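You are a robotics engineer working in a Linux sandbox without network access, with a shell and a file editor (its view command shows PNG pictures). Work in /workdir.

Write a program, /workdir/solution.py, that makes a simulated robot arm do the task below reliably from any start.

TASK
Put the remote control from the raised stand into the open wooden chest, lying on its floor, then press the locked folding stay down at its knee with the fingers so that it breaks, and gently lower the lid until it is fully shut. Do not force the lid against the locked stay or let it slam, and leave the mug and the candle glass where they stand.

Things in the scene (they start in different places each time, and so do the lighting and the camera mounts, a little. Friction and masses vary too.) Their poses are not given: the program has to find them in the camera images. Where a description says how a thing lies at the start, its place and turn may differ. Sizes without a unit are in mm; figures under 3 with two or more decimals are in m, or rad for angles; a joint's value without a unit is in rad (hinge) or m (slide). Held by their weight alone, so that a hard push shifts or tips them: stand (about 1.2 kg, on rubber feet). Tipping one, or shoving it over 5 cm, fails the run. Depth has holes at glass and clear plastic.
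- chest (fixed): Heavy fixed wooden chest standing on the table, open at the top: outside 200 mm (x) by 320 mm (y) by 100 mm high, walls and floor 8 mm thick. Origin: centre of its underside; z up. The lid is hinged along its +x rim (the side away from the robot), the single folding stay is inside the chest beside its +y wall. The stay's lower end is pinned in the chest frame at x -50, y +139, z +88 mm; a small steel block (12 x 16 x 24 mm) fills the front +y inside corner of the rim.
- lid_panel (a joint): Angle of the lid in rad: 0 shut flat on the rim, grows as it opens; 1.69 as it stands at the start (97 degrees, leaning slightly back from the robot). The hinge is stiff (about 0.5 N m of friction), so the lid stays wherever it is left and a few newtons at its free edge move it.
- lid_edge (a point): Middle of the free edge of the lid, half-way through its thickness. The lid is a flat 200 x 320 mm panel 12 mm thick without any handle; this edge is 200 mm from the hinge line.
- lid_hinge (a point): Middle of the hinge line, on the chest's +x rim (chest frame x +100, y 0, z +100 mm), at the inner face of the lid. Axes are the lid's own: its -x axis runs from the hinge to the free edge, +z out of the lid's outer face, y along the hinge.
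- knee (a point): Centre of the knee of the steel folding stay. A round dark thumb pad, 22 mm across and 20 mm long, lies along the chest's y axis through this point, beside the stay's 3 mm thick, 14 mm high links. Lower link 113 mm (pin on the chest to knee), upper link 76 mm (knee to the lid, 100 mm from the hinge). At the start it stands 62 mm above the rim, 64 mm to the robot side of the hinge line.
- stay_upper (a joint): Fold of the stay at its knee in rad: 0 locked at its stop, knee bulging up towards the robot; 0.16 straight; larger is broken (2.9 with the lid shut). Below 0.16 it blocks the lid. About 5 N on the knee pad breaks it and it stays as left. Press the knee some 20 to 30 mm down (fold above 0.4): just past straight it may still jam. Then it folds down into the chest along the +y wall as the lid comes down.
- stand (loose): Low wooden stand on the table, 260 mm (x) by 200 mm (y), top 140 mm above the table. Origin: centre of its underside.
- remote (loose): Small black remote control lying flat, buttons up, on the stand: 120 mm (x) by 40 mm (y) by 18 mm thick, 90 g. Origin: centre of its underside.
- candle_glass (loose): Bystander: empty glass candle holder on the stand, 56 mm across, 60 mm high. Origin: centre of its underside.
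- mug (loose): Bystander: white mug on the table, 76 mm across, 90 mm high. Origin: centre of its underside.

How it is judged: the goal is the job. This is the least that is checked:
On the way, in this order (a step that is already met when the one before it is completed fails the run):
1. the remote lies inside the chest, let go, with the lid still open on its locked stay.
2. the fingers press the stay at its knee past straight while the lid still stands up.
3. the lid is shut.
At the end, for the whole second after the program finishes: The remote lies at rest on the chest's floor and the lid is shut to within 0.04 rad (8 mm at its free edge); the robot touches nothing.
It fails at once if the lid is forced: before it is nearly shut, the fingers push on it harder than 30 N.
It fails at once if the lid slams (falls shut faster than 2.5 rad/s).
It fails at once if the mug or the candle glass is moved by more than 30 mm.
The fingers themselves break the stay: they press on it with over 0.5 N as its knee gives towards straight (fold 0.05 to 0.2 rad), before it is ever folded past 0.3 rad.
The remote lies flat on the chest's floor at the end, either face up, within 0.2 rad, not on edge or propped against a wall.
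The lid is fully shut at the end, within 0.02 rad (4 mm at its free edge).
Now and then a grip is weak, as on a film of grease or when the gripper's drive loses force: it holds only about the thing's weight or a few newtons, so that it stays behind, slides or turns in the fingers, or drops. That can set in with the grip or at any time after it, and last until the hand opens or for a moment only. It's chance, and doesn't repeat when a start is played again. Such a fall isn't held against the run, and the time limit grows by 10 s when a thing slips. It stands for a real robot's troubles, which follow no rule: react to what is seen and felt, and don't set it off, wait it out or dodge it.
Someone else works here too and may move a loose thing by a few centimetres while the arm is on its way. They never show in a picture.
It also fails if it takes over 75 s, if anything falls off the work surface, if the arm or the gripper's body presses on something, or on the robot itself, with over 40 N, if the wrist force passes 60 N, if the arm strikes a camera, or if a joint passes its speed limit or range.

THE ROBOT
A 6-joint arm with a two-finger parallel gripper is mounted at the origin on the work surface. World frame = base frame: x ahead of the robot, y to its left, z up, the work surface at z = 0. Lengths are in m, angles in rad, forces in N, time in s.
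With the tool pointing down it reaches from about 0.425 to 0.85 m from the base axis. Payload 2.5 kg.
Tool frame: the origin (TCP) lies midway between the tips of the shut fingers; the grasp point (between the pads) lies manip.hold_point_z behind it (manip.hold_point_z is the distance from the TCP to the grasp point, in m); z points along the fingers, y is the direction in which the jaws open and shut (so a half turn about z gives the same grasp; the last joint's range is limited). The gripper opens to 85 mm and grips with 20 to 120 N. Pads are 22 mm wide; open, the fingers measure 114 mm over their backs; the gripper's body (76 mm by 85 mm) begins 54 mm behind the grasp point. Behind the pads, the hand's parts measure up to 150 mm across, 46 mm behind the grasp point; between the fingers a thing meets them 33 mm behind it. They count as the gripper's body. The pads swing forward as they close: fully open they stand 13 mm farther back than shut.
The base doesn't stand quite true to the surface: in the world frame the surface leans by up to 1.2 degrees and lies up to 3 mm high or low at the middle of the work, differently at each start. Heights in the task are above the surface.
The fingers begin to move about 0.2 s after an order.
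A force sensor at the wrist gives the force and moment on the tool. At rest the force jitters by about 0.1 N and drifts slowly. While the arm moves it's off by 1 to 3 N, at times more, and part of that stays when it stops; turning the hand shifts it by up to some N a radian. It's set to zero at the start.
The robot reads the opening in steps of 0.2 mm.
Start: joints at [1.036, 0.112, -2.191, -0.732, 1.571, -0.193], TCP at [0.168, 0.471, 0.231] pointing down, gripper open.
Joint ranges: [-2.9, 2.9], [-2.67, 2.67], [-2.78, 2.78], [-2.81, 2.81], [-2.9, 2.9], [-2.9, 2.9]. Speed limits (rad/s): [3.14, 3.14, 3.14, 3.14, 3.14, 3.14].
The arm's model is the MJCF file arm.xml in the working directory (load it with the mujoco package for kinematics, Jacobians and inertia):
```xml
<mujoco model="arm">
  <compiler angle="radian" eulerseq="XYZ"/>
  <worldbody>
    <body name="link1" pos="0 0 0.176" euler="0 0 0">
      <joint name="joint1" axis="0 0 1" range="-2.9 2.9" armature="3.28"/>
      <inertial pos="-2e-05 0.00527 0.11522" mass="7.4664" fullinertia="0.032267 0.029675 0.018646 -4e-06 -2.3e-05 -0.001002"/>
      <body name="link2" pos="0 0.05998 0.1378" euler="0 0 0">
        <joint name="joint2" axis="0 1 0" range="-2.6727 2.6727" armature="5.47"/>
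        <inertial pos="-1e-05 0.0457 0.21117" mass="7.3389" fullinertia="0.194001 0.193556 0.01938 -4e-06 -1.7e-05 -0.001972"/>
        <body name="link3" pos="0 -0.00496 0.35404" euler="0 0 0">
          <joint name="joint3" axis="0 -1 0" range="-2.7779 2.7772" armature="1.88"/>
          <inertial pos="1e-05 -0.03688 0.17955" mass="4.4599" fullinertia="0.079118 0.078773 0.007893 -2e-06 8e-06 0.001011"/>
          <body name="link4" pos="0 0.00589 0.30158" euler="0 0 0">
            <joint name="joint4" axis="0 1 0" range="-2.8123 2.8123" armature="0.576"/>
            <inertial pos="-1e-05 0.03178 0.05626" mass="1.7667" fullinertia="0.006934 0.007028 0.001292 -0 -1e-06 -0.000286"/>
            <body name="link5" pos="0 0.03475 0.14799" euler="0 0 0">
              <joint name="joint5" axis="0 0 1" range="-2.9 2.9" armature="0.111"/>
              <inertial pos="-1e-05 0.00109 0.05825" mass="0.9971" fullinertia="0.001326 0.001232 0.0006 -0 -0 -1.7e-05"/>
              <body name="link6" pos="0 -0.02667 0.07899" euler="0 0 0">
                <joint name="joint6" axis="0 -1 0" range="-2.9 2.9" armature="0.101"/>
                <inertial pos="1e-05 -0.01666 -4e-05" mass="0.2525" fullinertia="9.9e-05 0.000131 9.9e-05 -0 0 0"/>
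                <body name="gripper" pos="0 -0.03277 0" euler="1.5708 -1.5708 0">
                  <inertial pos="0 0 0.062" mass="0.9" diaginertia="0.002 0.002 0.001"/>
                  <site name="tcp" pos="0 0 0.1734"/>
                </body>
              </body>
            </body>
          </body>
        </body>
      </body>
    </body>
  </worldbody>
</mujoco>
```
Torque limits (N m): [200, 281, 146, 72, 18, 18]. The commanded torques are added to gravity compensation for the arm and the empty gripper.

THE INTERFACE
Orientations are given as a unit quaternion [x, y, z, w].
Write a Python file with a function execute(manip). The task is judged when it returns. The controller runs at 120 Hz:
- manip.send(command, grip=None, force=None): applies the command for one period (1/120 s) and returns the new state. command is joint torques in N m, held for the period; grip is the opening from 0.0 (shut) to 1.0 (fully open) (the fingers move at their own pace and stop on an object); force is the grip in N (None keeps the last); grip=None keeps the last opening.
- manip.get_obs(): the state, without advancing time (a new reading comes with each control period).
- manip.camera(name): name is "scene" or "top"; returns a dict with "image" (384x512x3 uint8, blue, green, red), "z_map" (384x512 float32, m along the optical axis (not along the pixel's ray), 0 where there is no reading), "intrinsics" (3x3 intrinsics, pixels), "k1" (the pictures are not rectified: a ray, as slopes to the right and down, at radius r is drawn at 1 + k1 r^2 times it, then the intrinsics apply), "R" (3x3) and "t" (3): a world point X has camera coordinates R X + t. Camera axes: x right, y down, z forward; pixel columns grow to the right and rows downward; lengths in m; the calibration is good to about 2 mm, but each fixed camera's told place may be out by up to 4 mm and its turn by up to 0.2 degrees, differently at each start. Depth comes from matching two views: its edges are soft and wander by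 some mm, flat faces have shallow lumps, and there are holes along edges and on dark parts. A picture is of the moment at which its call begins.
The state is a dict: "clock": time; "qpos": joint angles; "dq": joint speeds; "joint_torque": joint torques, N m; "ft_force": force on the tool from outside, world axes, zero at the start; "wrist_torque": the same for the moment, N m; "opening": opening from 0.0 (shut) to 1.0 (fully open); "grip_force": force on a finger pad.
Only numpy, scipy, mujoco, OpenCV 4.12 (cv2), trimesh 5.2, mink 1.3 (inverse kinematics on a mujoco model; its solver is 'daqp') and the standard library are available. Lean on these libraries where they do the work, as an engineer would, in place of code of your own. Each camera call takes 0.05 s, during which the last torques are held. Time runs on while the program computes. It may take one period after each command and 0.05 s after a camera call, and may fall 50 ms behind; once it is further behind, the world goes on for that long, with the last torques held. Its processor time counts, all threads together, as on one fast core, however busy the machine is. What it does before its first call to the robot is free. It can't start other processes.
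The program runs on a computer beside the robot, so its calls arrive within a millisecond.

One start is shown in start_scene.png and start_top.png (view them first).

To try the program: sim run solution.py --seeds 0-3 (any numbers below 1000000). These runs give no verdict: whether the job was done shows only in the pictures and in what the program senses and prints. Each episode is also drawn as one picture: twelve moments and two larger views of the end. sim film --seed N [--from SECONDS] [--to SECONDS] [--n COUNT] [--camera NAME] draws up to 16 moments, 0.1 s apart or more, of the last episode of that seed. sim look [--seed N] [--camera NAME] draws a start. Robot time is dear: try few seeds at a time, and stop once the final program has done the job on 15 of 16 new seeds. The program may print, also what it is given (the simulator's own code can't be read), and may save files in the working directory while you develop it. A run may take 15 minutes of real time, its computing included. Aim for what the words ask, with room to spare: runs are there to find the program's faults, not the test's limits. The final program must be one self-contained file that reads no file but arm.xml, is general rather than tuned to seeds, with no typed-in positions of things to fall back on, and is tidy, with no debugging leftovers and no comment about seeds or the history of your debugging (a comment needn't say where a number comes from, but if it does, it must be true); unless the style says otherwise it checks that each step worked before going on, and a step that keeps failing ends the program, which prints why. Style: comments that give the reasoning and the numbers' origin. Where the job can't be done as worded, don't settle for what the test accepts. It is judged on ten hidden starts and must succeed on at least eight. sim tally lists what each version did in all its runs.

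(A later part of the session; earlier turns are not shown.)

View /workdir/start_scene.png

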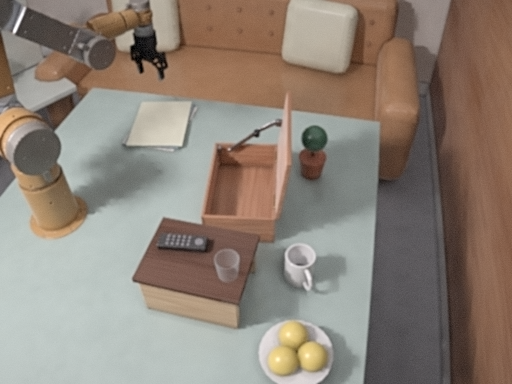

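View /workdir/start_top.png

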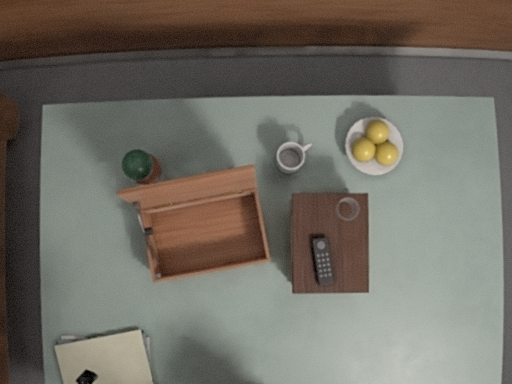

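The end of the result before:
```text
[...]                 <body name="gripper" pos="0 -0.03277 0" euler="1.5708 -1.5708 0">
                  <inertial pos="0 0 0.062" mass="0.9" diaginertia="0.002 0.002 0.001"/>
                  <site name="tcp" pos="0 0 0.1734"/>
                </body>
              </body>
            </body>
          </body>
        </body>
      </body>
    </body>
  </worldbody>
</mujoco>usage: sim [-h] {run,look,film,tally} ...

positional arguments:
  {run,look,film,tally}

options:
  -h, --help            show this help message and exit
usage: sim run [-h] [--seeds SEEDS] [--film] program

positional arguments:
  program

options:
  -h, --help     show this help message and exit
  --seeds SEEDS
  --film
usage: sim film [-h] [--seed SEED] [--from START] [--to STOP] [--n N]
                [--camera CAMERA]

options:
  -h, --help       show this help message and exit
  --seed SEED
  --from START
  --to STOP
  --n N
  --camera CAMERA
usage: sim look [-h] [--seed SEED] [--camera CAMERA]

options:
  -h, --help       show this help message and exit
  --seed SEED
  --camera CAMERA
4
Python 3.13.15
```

```bash
cd /workdir; mkdir -p dev data; for s in 1 2; do sim look --seed $s; done; ls pics; cat > dev/cap.py <<'E'
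import numpy as np, pickle, time
def execute(manip):
    o=manip.get_obs(); print(o, manip.hold_point_z, [a for a in dir(manip) if not a.startswith('_')])
    d={}
    for k in range(2):
      for n in ('scene','top'):
        d[n+str(k)]=manip.camera(n)
    print(manip.get_obs())
    pickle.dump(d,open('data/cap_%d.pkl'%int(time.time()*1000),'wb'))
E
time sim run dev/cap.py --seeds 0-7; ls data pics
```

```text
picture: /workdir/pics/look_1.png
picture: /workdir/pics/look_2.png
look_1.png
look_2.png
seed 0: ran (1.5 s)
  peaks (forces smoothed over 0.04 s; joint_speed as a share of its limit): {'wrist_N': 1.32, 'joint_speed': 0.03}
  printed:
    {'clock': 0.0, 'qpos': array([ 1.03550118,  0.11635933, -2.19828041, -0.72691087,  1.57082081,
           -0.19254066]), 'dq': array([ 1.12936441e-03, -6.53111601e-04, -2.28126750e-03, -9.45008823e-04,
           -1.88001990e-03, -7.47522278e-05]), 'joint_torque': array([-2.51201378e-02, -2.55108589e+01,  2.01308420e+01, -6.10937437e+00,
           -1.10180897e-02,  8.97556978e-03]), 'ft_force': array([0., 0., 0.]), 'wrist_torque': array([-4.72677921e-05, -6.65072936e-04,  4.02309536e-04]), 'grip_force': 0.0, 'opening': 0.9997189695550351} 0.0187 ['Unreachable', 'camera', 'get_obs', 'hold_point_z', 'send']
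    {'clock': 0.2, 'qpos': array([ 1.03553259,  0.1164119 , -2.19833959, -0.72688414,  1.57081593,
           -0.19251285]), 'dq': array([-0.00089898, -0.00128096, -0.00208203,  0.00064561, -0.00084806,
           -0.00051561]), 'joint_torque': array([-3.86577088e-02, -2.52977191e+01,  1.97337999e+01, -5.54169383e+00,
           -1.59363487e-02,  2.10943742e-02]), 'ft_force': array([-0.19259202, -0.01662375, -0.11324393]), 'wrist_torque': array([-0.0023142 , -0.00114251,  0.00188516]), 'grip_force': 0.0, 'opening': 0.9997189695550351}
seed 1: ran (1.5 s)
  peaks (forces smoothed over 0.04 s; joint_speed as a share of its limit): {'wrist_N': 1.33, 'joint_speed': 0.03}
  printed:
    {'clock': 0.0, 'qpos': array([ 1.03563994,  0.11626531, -2.19840731, -0.72691337,  1.57084992,
           -0.19249048]), 'dq': array([-0.00042395,  0.00044202, -0.0019496 , -0.00010364,  0.00244092,
            0.00188561]), 'joint_torque': array([-4.46094982e-01, -2.49607605e+01,  2.04185456e+01, -6.12780134e+00,
            5.44498381e-03,  2.08879197e-02]), 'ft_force': array([0., 0., 0.]), 'wrist_torque': array([0.00770857, 0.00513875, 0.00290468]), 'grip_force': 0.0, 'opening': 0.9997189695550351} 0.0187 ['Unreachable', 'camera', 'get_obs', 'hold_point_z', 'send']
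    {'clock': 0.2, 'qpos': array([ 1.03564359,  0.11628446, -2.19846099, -0.72690786,  1.57083895,
           -0.19248253]), 'dq': array([ 1.48388869e-03,  1.06090433e-05,  8.82345496e-04, -7.22984640e-04,
            5.54612945e-04, -9.62554861e-04]), 'joint_torque': array([-4.66734791e-01, -2.46976983e+01,  1.99700613e+01, -5.54417961e+00,
            3.83266093e-02,  1.94233781e-02]), 'ft_force': array([-0.03444958, -0.04867589, -0.06585684]), 'wrist_torque': array([0.00808824, 0.01026491, 0.00101764]), 'grip_force': 0.0, 'opening': 0.9997189695550351}
seed 2: ran (1.5 s)
  peaks (forces smoothed over 0.04 s; joint_speed as a share of its limit): {'wrist_N': 1.33, 'joint_speed': 0.03}
  printed:
    {'clock': 0.0, 'qpos': array([ 1.03551713,  0.11640281, -2.19827086, -0.7269165 ,  1.57079967,
           -0.19247543]), 'dq': array([-0.00070398, -0.00096047,  0.00139727,  0.0008    ,  0.00135351,
           -0.00172587]), 'joint_torque': array([ 7.67582548e-02, -2.56927267e+01,  2.00647399e+01, -6.10447213e+00,
           -6.88393634e-03, -1.62159114e-02]), 'ft_force': array([0., 0., 0.]), 'wrist_torque': array([-0.00011834,  0.00111989,  0.0008445 ]), 'grip_force': 0.0, 'opening': 0.9997189695550351} 0.0187 ['Unreachable', 'camera', 'get_obs', 'hold_point_z', 'send']
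    {'clock': 0.2, 'qpos': array([ 1.03545505,  0.11641054, -2.19832526, -0.72689709,  1.57080594,
           -0.19250659]), 'dq': array([-1.03456712e-03,  1.48015504e-03, -1.73782810e-05, -1.05820738e-03,
           -1.07975848e-03, -7.25955723e-04]), 'joint_torque': array([ 4.83554596e-02, -2.53762493e+01,  1.96392455e+01, -5.52485251e+00,
           -1.64822395e-02,  1.20859302e-03]), 'ft_force': array([-0.10543268, -0.15017076, -0.1666074 ]), 'wrist_torque': array([-0.00687733,  0.00068055, -0.00718099]), 'grip_force': 0.0, 'opening': 0.9997189695550351}
seed 3: ran (1.5 s)
  peaks (forces smoothed over 0.04 s; joint_speed as a share of its limit): {'wrist_N': 1.32, 'joint_speed': 0.03}
  printed:
    {'clock': 0.0, 'qpos': array([ 1.03536628,  0.11641084, -2.19828024, -0.72692253,  1.57079027,
           -0.19250045]), 'dq': array([-0.00107382,  0.00116844,  0.00021519,  0.00124693, -0.00045141,
           -0.00119855]), 'joint_torque': array([ 5.29099147e-01, -2.57804284e+01,  2.00338255e+01, -6.07489518e+00,
            2.34859808e-02, -3.26138331e-03]), 'ft_force': array([0., 0., 0.]), 'wrist_torque': array([-0.00606853,  0.0009505 ,  0.00462619]), 'grip_force': 0.0, 'opening': 0.9997189695550351} 0.0187 ['Unreachable', 'camera', 'get_obs', 'hold_point_z', 'send']
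    {'clock': 0.2, 'qpos': array([ 1.03533279,  0.11642565, -2.19830182, -0.72689102,  1.57075883,
           -0.19253598]), 'dq': array([-0.00142738,  0.00116537, -0.00024266, -0.00120356, -0.00068941,
            0.00070465]), 'joint_torque': array([  0.54508942, -25.42716765,  19.64440673,  -5.522324  ,
             0.03198993,  -0.05034518]), 'ft_force': array([-0.02269923, -0.1507588 ,  0.086284  ]), 'wrist_torque': array([-0.01540966,  0.0055115 , -0.00454202]), 'grip_force': 0.0, 'opening': 0.9997189695550351}
seed 4: ran (1.5 s)
  peaks (forces smoothed over 0.04 s; joint_speed as a share of its limit): {'wrist_N': 1.33, 'joint_speed': 0.03}
  printed:
    {'clock': 0.0, 'qpos': array([ 1.03560528,  0.11626987, -2.19839873, -0.72688328,  1.57083721,
           -0.19250198]), 'dq': array([-0.00023922,  0.00057782, -0.00067018, -0.00101253, -0.00104314,
            0.00046052]), 'joint_torque': array([-3.15814634e-01, -2.50156898e+01,  2.03963703e+01, -6.12232221e+00,
           -3.15910822e-02, -1.23176034e-02]), 'ft_force': array([0., 0., 0.]), 'wrist_torque': array([ 0.00107651, -0.00201343,  0.00942188]), 'grip_force': 0.0, 'opening': 0.9997189695550351} 0.0187 ['Unreachable', 'camera', 'get_obs', 'hold_point_z', 'send']
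    {'clock': 0.2, 'qpos': array([ 1.03559583,  0.11632739, -2.19842194, -0.72688949,  1.57084584,
           -0.19250601]), 'dq': array([-0.00056665, -0.00193995,  0.00098041, -0.00247622, -0.00103545,
           -0.00090696]), 'joint_torque': array([-3.25771000e-01, -2.47223520e+01,  1.99756621e+01, -5.56404992e+00,
           -2.64573132e-02, -1.01743835e-02]), 'ft_force': array([ 0.15954921, -0.02688657, -0.08714525]), 'wrist_torque': array([-0.00376158, -0.00016504,  0.00251687]), 'grip_force': 0.0, 'opening': 0.9997189695550351}
seed 5: ran (1.5 s)
  peaks (forces smoothed over 0.04 s; joint_speed as a share of its limit): {'wrist_N': 1.32, 'joint_speed': 0.03}
  printed:
    {'clock': 0.0, 'qpos': array([ 1.03553243,  0.11638643, -2.19827671, -0.72694817,  1.57084316,
           -0.19252535]), 'dq': array([ 0.00061664,  0.00241673, -0.00112609, -0.00201704,  0.00068516,
           -0.00010965]), 'joint_torque': array([-4.01460608e-02, -2.57714982e+01,  2.00247832e+01, -6.08446375e+00,
           -3.84735895e-02,  1.04259221e-02]), 'ft_force': array([0., 0., 0.]), 'wrist_torque': array([-0.00906753, -0.00318915, -0.00077359]), 'grip_force': 0.0, 'opening': 0.9997189695550351} 0.0187 ['Unreachable', 'camera', 'get_obs', 'hold_point_z', 'send']
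    {'clock': 0.2, 'qpos': array([ 1.03551036,  0.11642954, -2.19828979, -0.72691927,  1.57082202,
           -0.19250717]), 'dq': array([-0.000989  , -0.00068215, -0.00025436, -0.00141899, -0.00135985,
           -0.00101745]), 'joint_torque': array([-6.13217948e-02, -2.54224415e+01,  1.96426695e+01, -5.53409236e+00,
           -2.24351295e-02,  1.77648418e-02]), 'ft_force': array([-0.01906967, -0.16113429,  0.13432117]), 'wrist_torque': array([ 0.00513139, -0.00666565,  0.00810151]), 'grip_force': 0.0, 'opening': 0.9997189695550351}
seed 6: ran (1.5 s)
  peaks (forces smoothed over 0.04 s; joint_speed as a share of its limit): {'wrist_N': 1.33, 'joint_speed': 0.03}
  printed:
    {'clock': 0.0, 'qpos': array([ 1.03560398,  0.11627282, -2.19837902, -0.72691006,  1.57082401,
           -0.19247841]), 'dq': array([-0.00120819,  0.00198287,  0.00013368, -0.00118999, -0.00072532,
            0.00062779]), 'joint_torque': array([-4.06977452e-01, -2.51567491e+01,  2.03305123e+01, -6.09663280e+00,
            3.79050554e-03,  1.00133771e-02]), 'ft_force': array([0., 0., 0.]), 'wrist_torque': array([ 0.00112153, -0.00606813,  0.0041842 ]), 'grip_force': 0.0, 'opening': 0.9997189695550351} 0.0187 ['Unreachable', 'camera', 'get_obs', 'hold_point_z', 'send']
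    {'clock': 0.2, 'qpos': array([ 1.03565318,  0.11632051, -2.19840368, -0.72690295,  1.57085276,
           -0.19249299]), 'dq': array([ 0.00128543,  0.00043291,  0.00017466,  0.0035364 ,  0.00069896,
           -0.00098047]), 'joint_torque': array([-3.86835782e-01, -2.48725262e+01,  1.99342256e+01, -5.58972286e+00,
           -3.69179866e-02, -2.17905070e-02]), 'ft_force': array([ 0.00139604, -0.08457758, -0.07360378]), 'wrist_torque': array([-0.00394033,  0.00206602, -0.0112421 ]), 'grip_force': 0.0, 'opening': 0.9997189695550351}
seed 7: ran (1.5 s)
  peaks (forces smoothed over 0.04 s; joint_speed as a share of its limit): {'wrist_N': 1.31, 'joint_speed': 0.03}
  printed:
    {'clock': 0.0, 'qpos': array([ 1.03543356,  0.11643312, -2.19825836, -0.72695995,  1.57081287,
           -0.19251956]), 'dq': array([-8.89638509e-04,  1.30973823e-04,  8.68607528e-05,  1.91200234e-04,
            1.85466105e-03, -1.37275104e-03]), 'joint_torque': array([ 2.29948818e-01, -2.58405628e+01,  1.99692907e+01, -6.04652557e+00,
           -1.99475258e-02, -3.12685320e-02]), 'ft_force': array([0., 0., 0.]), 'wrist_torque': array([ 0.00715084, -0.00249248, -0.0066024 ]), 'grip_force': 0.0, 'opening': 0.9997189695550351} 0.0187 ['Unreachable', 'camera', 'get_obs', 'hold_point_z', 'send']
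    {'clock': 0.2, 'qpos': array([ 1.03544407,  0.11644788, -2.19830233, -0.72689732,  1.57080794,
           -0.19250769]), 'dq': array([ 1.01433611e-03,  3.92737123e-05,  1.36774560e-03, -1.11019052e-03,
           -2.25760205e-03, -2.12031468e-03]), 'joint_torque': array([ 2.07960003e-01, -2.55302442e+01,  1.96243473e+01, -5.47982818e+00,
            3.46034594e-02,  1.66709087e-02]), 'ft_force': array([-0.0537033 , -0.13073265,  0.04843014]), 'wrist_torque': array([ 0.00013558, -0.00051322, -0.00285113]), 'grip_force': 0.0, 'opening': 0.9997189695550351}
8 run
data:
cap_1799215591829.pkl
cap_1799215592138.pkl
cap_1799215593188.pkl
cap_1799215593275.pkl
cap_1799215601802.pkl
cap_1799215601866.pkl
cap_1799215602602.pkl
cap_1799215602612.pkl

pics:
look_1.png
look_2.png

real	0m19.136s
user	0m0.039s
sys	0m0.020s
```

```bash
cd /workdir; cat > dev/v1.py <<'E'
import pickle,glob,numpy as np,cv2
fs=sorted(glob.glob('data/cap_*'))
D=[pickle.load(open(f,'rb')) for f in fs]
for n in ('top0','scene0'):
    im=[d[n]['image'] for d in D]
    cv2.imwrite(f'pics/all_{n}.png',np.vstack([np.hstack(im[0:3]),np.hstack(im[3:6]),np.hstack(im[6:8]+[im[0]*0])]))
    for d in D[:3]:
        c=d[n];print(n,c['intrinsics'].ravel(),c['k1'],-c['R'].T@c['t'],c['R'][2])
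def pts(c):
    K=c['intrinsics'];v,u=np.mgrid[:384,:512]
    xd=(u-K[0,2])/K[0,0];yd=(v-K[1,2])/K[1,1];x,y=xd,yd
    for _ in range(8):
        s=1+c['k1']*(x*x+y*y);x,y=xd/s,yd/s
    z=c['z_map'];P=np.stack([x*z,y*z,z],-1)
    return (P-c['t'])@c['R']
o=[]
for n in ('top0','scene0'):
    c=D[0][n];P=pts(c)
    h=cv2.applyColorMap(np.clip((P[...,2]+.02)/.33*255,0,255).astype('u1'),cv2.COLORMAP_TURBO);h[c['z_map']==0]=0
    o.append(np.hstack([cv2.resize(a[40:340,100:420],None,fx=3,fy=3,interpolation=0) for a in (c['image'],h)]))
cv2.imwrite('pics/d.png',np.vstack(o))
E
python dev/v1.py
```

View /workdir/pics/all_top0.png

View /workdir/pics/all_scene0.png

View /workdir/pics/d.png

```text
top0 [461.05296619   0.         248.92629318   0.         461.05296619
 200.03973537   0.           0.           1.        ] -0.16926850995148446 [0.54735839 0.06096288 1.34502095] [ 0.07504287 -0.0017433  -0.99717878]
top0 [461.05296619   0.         248.92629318   0.         461.05296619
 200.03973537   0.           0.           1.        ] -0.16926850995148446 [0.53002375 0.05871831 1.3459383 ] [ 0.08975233 -0.01131451 -0.99589985]
top0 [461.05296619   0.         248.92629318   0.         461.05296619
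 200.03973537   0.           0.           1.        ] -0.16926850995148446 [0.54057525 0.03493674 1.32353608] [ 0.0816748   0.00831099 -0.99662438]
scene0 [457.74478152   0.         254.15756785   0.         457.74478152
 181.26779475   0.           0.           1.        ] -0.1586633431237235 [ 0.8203787  -0.77756152  0.99235849] [-0.16462998  0.71045145 -0.68421904]
scene0 [457.74478152   0.         254.15756785   0.         457.74478152
 181.26779475   0.           0.           1.        ] -0.1586633431237235 [ 0.81838127 -0.76616562  1.00759266] [-0.15501001  0.68912571 -0.70786839]
scene0 [457.74478152   0.         254.15756785   0.         457.74478152
 181.26779475   0.           0.           1.        ] -0.1586633431237235 [ 0.80236681 -0.76810702  1.02458838] [-0.15043083  0.69136365 -0.7066731 ]
```

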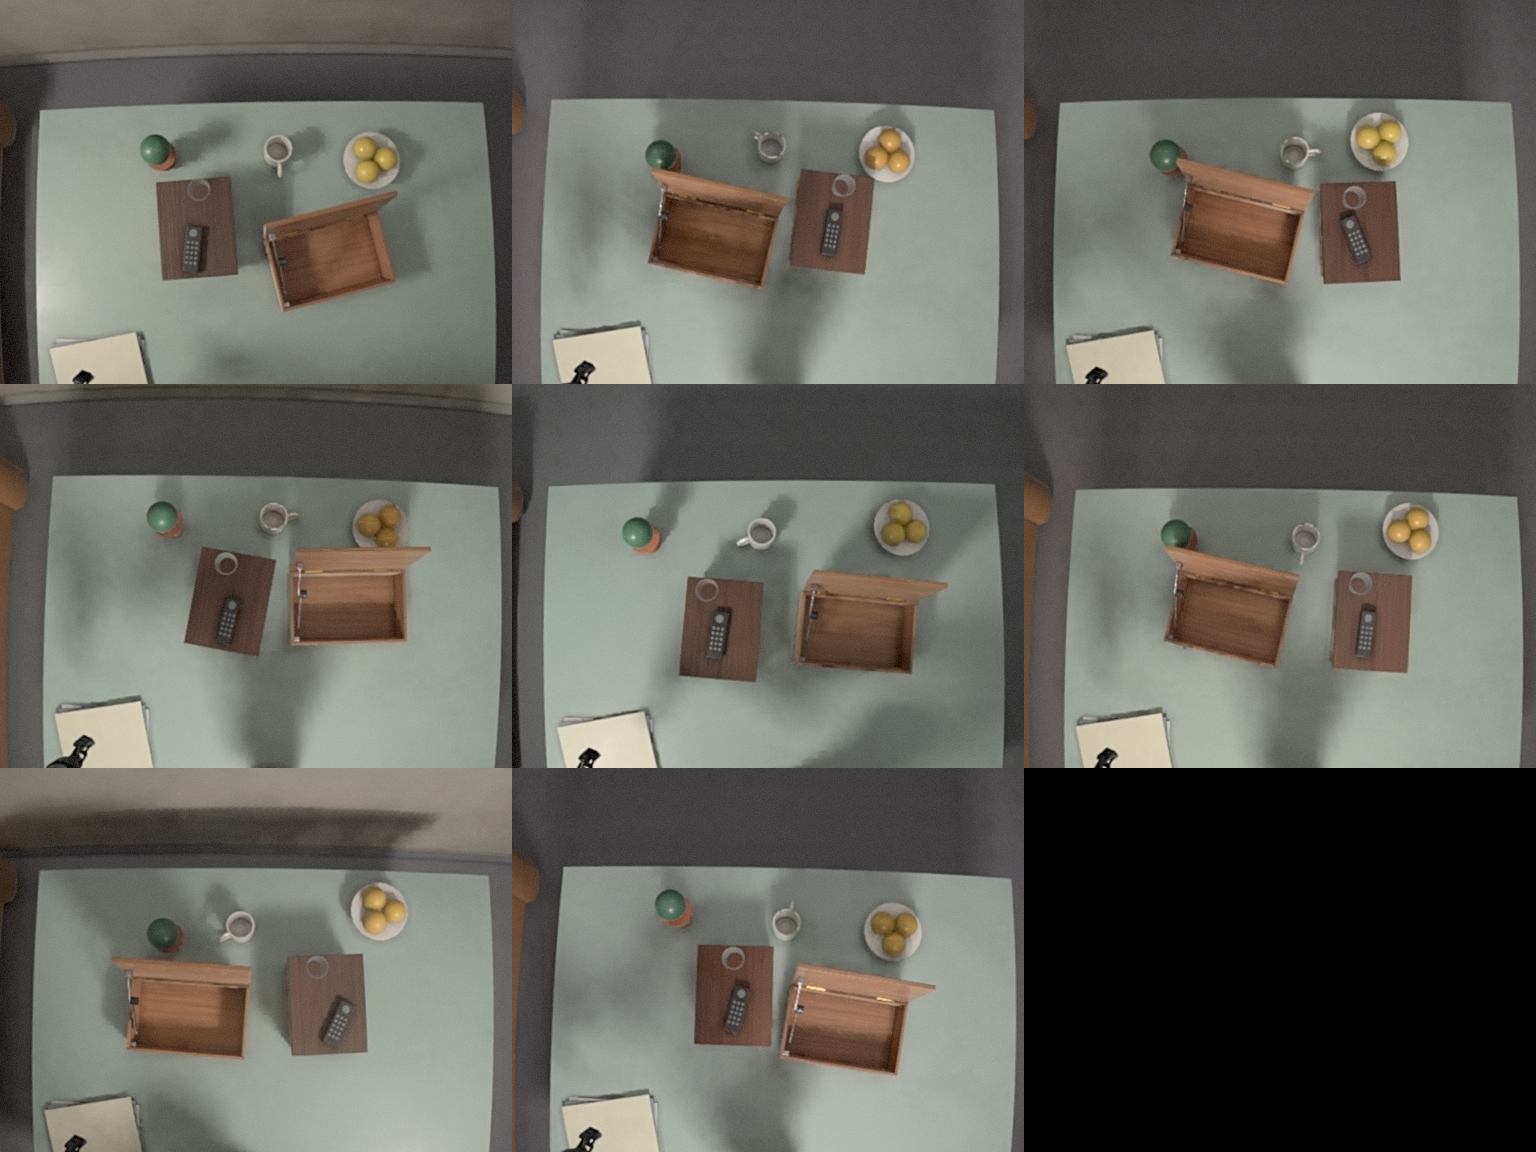

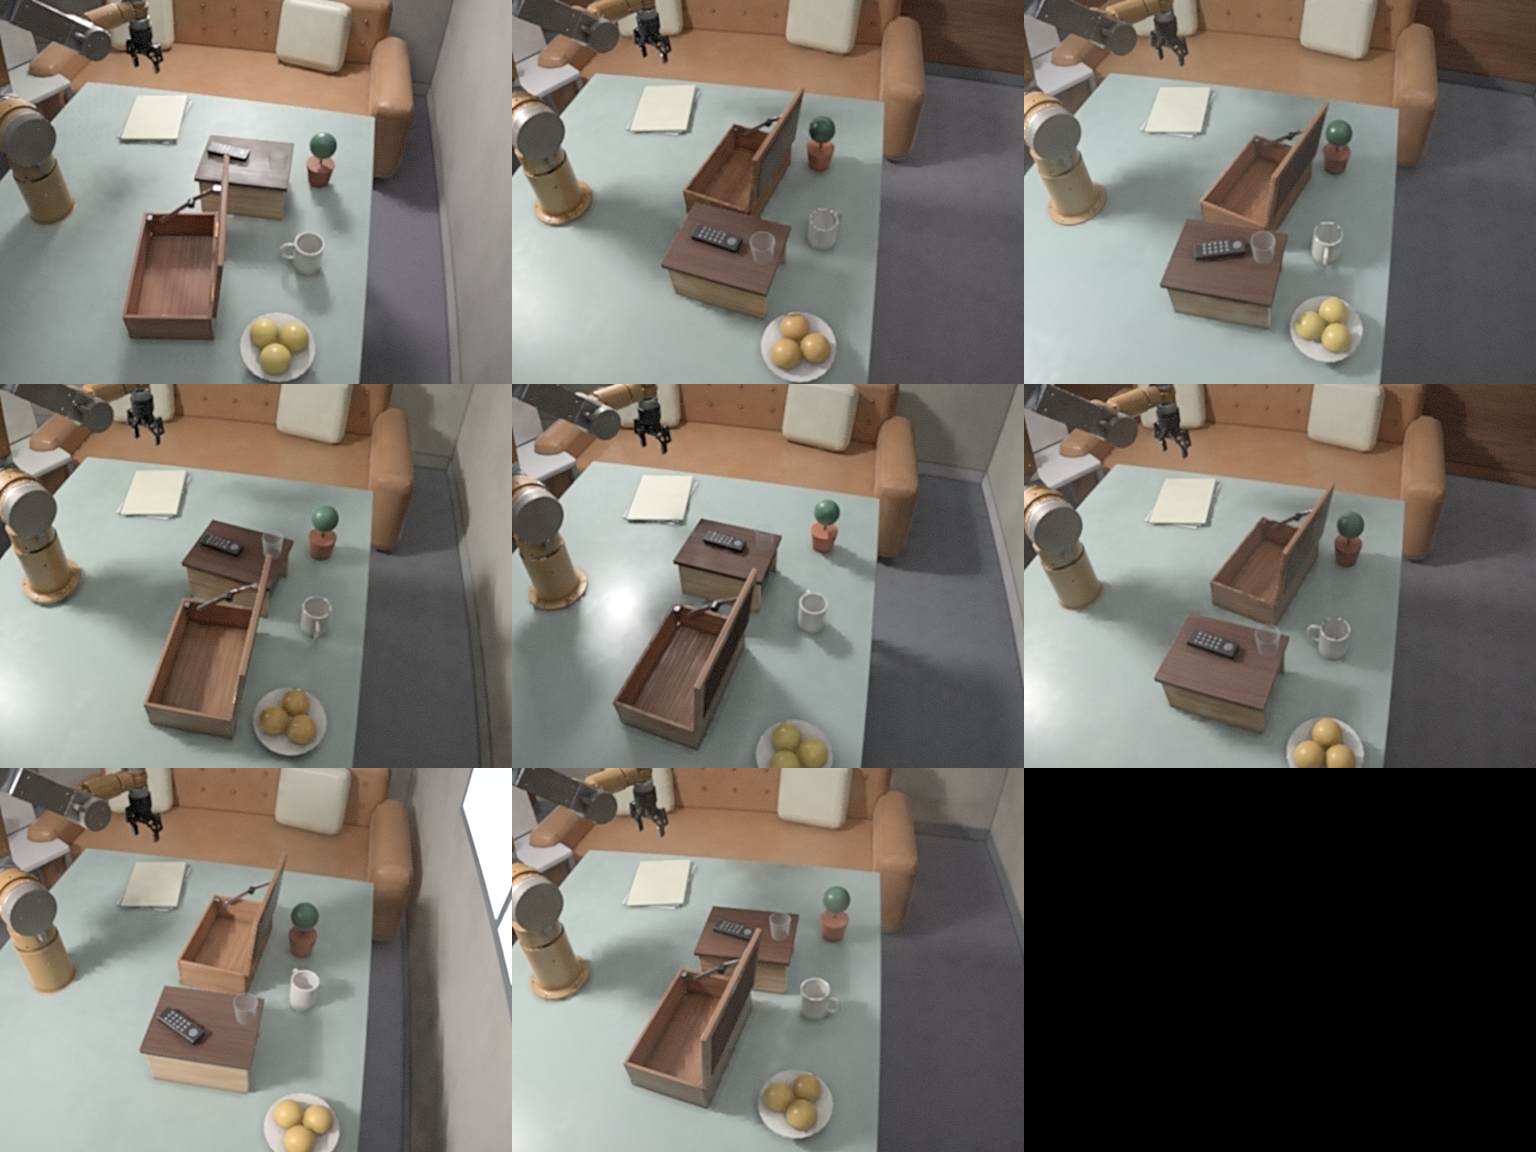

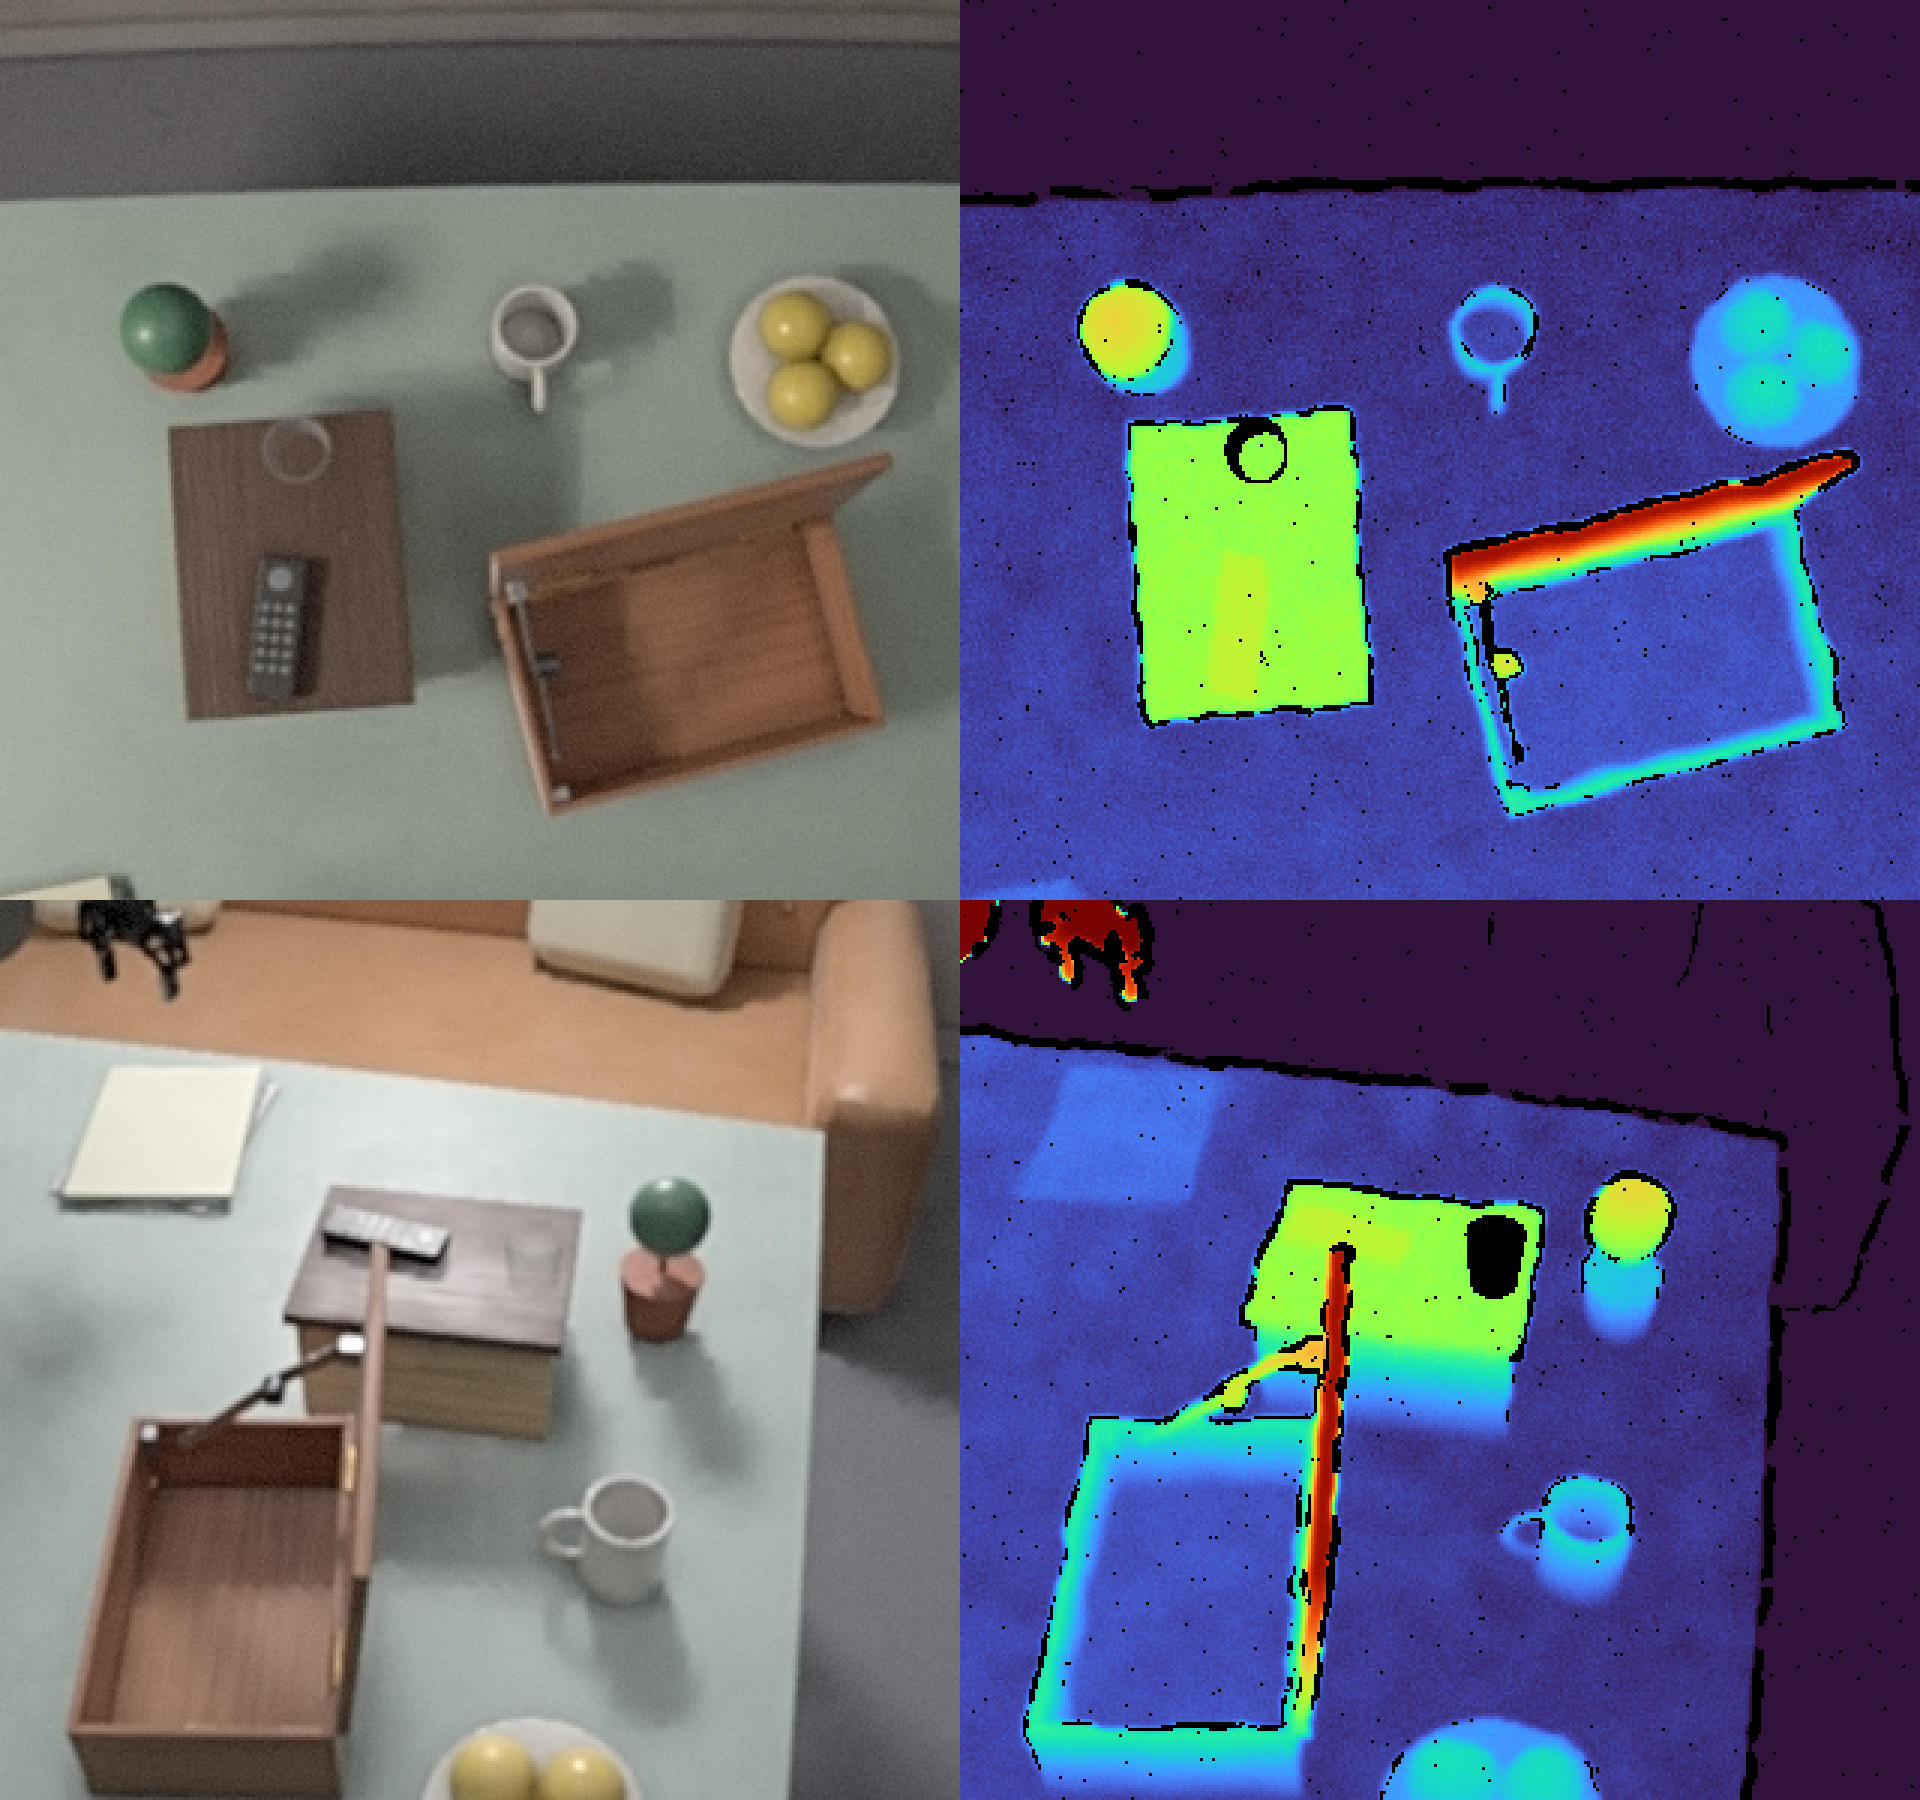

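```bash
cd /workdir; cat > dev/p1.py <<'E'
import pickle,glob,numpy as np,cv2,time
from scipy.optimize import least_squares
from scipy.spatial.transform import Rotation as Rot
D=[pickle.load(open(f,'rb')) for f in sorted(glob.glob('data/cap_*'))]
def cloud(c):
    v,u=np.mgrid[:384,:512]
    r=cv2.undistortPoints(np.stack([u,v],-1).reshape(-1,1,2).astype('f4'),c['intrinsics'],np.array([c['k1'],0,0,0])).reshape(384,512,2)
    z=c['z_map'];P=(np.dstack([r*z[...,None],z])-c['t'])@c['R']
    k=np.ones((3,3),'u1')
    step=cv2.dilate(z,k)-cv2.erode(np.where(z>0,z,9).astype('f4'),k)
    return P[(z>0)&(step<.05)]
def sdf(p,c,h):
    d=np.abs(p-c)-h
    return np.linalg.norm(np.maximum(d,0),axis=-1)+np.minimum(d.max(-1),0)
def chest(p,a=1.69):
    shell=np.maximum(sdf(p,(0,0,.05),(.1,.16,.05)),-sdf(p,(0,0,.108),(.092,.152,.1)))
    l=(p-(.1,0,.1))@Rot.from_euler('y',a).as_matrix()
    return np.minimum(shell,sdf(l,(-.1,0,.006),(.1,.16,.006)))
out=[]
for d in D:
  row=[]
  for n in('top0','scene0'):
    t0=time.time()
    P=cloud(d[n]);P=P[(P[:,0]>.3)&(P[:,0]<.95)&(abs(P[:,1])<.55)&(P[:,2]>-.04)&(P[:,2]<.34)]
    T=P[P[:,2]<.02][::10];A=np.c_[T[:,:2]-(.6,0),np.ones(len(T))]
    pl=least_squares(lambda w:A@w-T[:,2],np.zeros(3),loss='cauchy',f_scale=.002).x
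    z=np.array([-pl[0],-pl[1],1]);z/=np.linalg.norm(z)
    R=Rot.align_vectors([z],[[0,0,1]])[0].as_matrix();Q=(P-(.6,0,pl[2]))@R
    if n=='top0':
        L=Q[(Q[:,2]>.26)&(Q[:,2]<.31)&(Q[:,0]>-.15)]
        (cx,cy),(w,h),a=cv2.minAreaRect(L[:,:2].astype('f4'));a=np.radians(a+(90 if w>h else 0));a=(a+np.pi/2)%np.pi-np.pi/2
        x0=np.array([cx-.125*np.cos(a),cy-.125*np.sin(a),a])
    loc=lambda x,Q:(Q-(x[0],x[1],0))@Rot.from_euler('z',x[2]).as_matrix()
    S=Q[(Q[:,2]>.025)];S=S[abs(chest(loc(x0,S)))<.02]
    r=least_squares(lambda x:chest(loc(x,S)),x0,loss='cauchy',f_scale=.002,x_scale=[1,1,5])
    C=loc(r.x,Q)
    k=C[np.linalg.norm(C-(.036,.125,.168),axis=1)<.018]
    st=C[(abs(C[:,2]-.14)<.008)&(abs(C[:,1])>.19)&(C[:,0]<.15)]
    fl=C[(abs(C[:,0])<.07)&(abs(C[:,1])<.1)&(C[:,2]<.03)]
    print(n,pl.round(4),x0.round(3),r.x.round(4),len(S),np.median(abs(r.fun)).round(4),'knee',len(k),k.mean(0).round(3),'stand',np.median(st[:,2]).round(4),'floor',np.median(fl[:,2]).round(4),round(time.time()-t0,2))
    row.append(C)
  if len(out)<4:
    ims=[]
    for ax,sel in(((0,2),lambda C:abs(C[:,1]-.125)<.02),((1,2),lambda C:abs(C[:,0]-.036)<.015),((0,2),lambda C:abs(C[:,1])<.1)):
      im=np.full((480,640,3),255,'u1')
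      g=np.stack(np.meshgrid(np.arange(640)/1500-.21,.31-np.arange(480)/1500),-1);p=np.zeros((480,640,3));p[...,0]=.036;p[...,ax[0]]=g[...,0];p[...,2]=g[...,1]
      im[chest(p.reshape(-1,3)).reshape(480,640)<0]=200
      cv2.circle(im,(int(((.036 if ax[0]==0 else .127)+.21)*1500),int((.31-.162)*1500)),16,(0,200,0))
      for C,col in zip(row,((255,0,0),(0,0,255))):
        for q in C[sel(C)]: cv2.circle(im,(int((q[ax[0]]+.21)*1500),int((.31-q[2])*1500)),1,col,-1)
      ims.append(im)
    out.append(np.hstack(ims))
cv2.imwrite('pics/d.png',np.vstack(out))
E
python dev/p1.py
```

View /workdir/pics/d.png

```text
top0 [-0.0195  0.002  -0.0013] [-0.129 -0.161  0.231] [-0.1298 -0.1586  0.2239] 3221 0.0012 knee 34 [0.036 0.133 0.166] stand 0.1399 floor 0.0077 0.28
scene0 [-0.0169  0.0001 -0.001 ] [-0.129 -0.161  0.231] [-0.128  -0.1643  0.2167] 4578 0.0013 knee 39 [0.035 0.127 0.163] stand 0.1397 floor 0.0072 0.2
top0 [0.0055 0.0143 0.0002] [-0.064  0.176 -0.213] [-0.0681  0.1727 -0.2151] 3762 0.0014 knee 32 [0.038 0.135 0.167] stand 0.1398 floor 0.0077 0.21
scene0 [0.0031 0.0182 0.0039] [-0.064  0.176 -0.213] [-0.0701  0.1725 -0.2001] 4198 0.0015 knee 23 [0.036 0.13  0.164] stand 0.1392 floor 0.007 0.21
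top0 [-0.0015  0.012   0.0034] [-0.044  0.145 -0.251] [-0.0487  0.1388 -0.247 ] 4167 0.0013 knee 30 [0.038 0.134 0.167] stand 0.1398 floor 0.0071 0.25
scene0 [-0.0048  0.0131  0.0079] [-0.044  0.145 -0.251] [-0.0511  0.1379 -0.2453] 4449 0.0015 knee 21 [0.038 0.128 0.163] stand 0.1402 floor 0.0073 0.25
top0 [0.0194 0.0029 0.0013] [-0.033 -0.201  0.04 ] [-0.0366 -0.1979  0.0443] 4351 0.0012 knee 28 [0.035 0.134 0.168] stand 0.1398 floor 0.0072 0.19
scene0 [ 0.0199  0.0036 -0.0051] [-0.033 -0.201  0.04 ] [-0.0297 -0.203   0.0434] 4585 0.0014 knee 34 [0.03  0.134 0.167] stand 0.1388 floor 0.0079 0.19
top0 [-0.0013  0.0172 -0.0009] [-0.105 -0.216 -0.099] [-0.1058 -0.2099 -0.1004] 4182 0.0012 knee 27 [0.038 0.135 0.168] stand 0.1399 floor 0.0075 0.27
scene0 [-0.0046  0.0157 -0.0041] [-0.105 -0.216 -0.099] [-0.1053 -0.2128 -0.1115] 6288 0.0013 knee 40 [0.036 0.129 0.165] stand 0.1392 floor 0.0082 0.24
top0 [-0.0144 -0.0039 -0.0017] [-0.048  0.189 -0.213] [-0.0515  0.1874 -0.2118] 3821 0.0014 knee 30 [0.035 0.132 0.167] stand 0.1402 floor 0.0074 0.2
scene0 [-0.0133 -0.0027  0.0108] [-0.048  0.189 -0.213] [-0.0489  0.1856 -0.2069] 4739 0.0016 knee 21 [0.037 0.128 0.164] stand 0.1395 floor 0.0069 0.2
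top0 [-0.0145  0.0005  0.0049] [-0.091  0.208 -0.056] [-0.0926  0.2084 -0.0624] 3590 0.0013 knee 41 [0.036 0.133 0.167] stand 0.1398 floor 0.0071 0.14
scene0 [-0.0149  0.004   0.0055] [-0.091  0.208 -0.056] [-0.0877  0.2108 -0.0663] 3417 0.0016 knee 21 [0.036 0.129 0.162] stand 0.1402 floor 0.0068 0.18
top0 [0.0098 0.0148 0.0002] [-0.12  -0.16  -0.123] [-0.1209 -0.1539 -0.1382] 4149 0.0014 knee 33 [0.033 0.134 0.167] stand 0.14 floor 0.0073 0.18
scene0 [0.0067 0.0167 0.0003] [-0.12  -0.16  -0.123] [-0.1225 -0.1603 -0.147 ] 6806 0.0013 knee 35 [0.034 0.135 0.164] stand 0.1395 floor 0.0083 0.24
```

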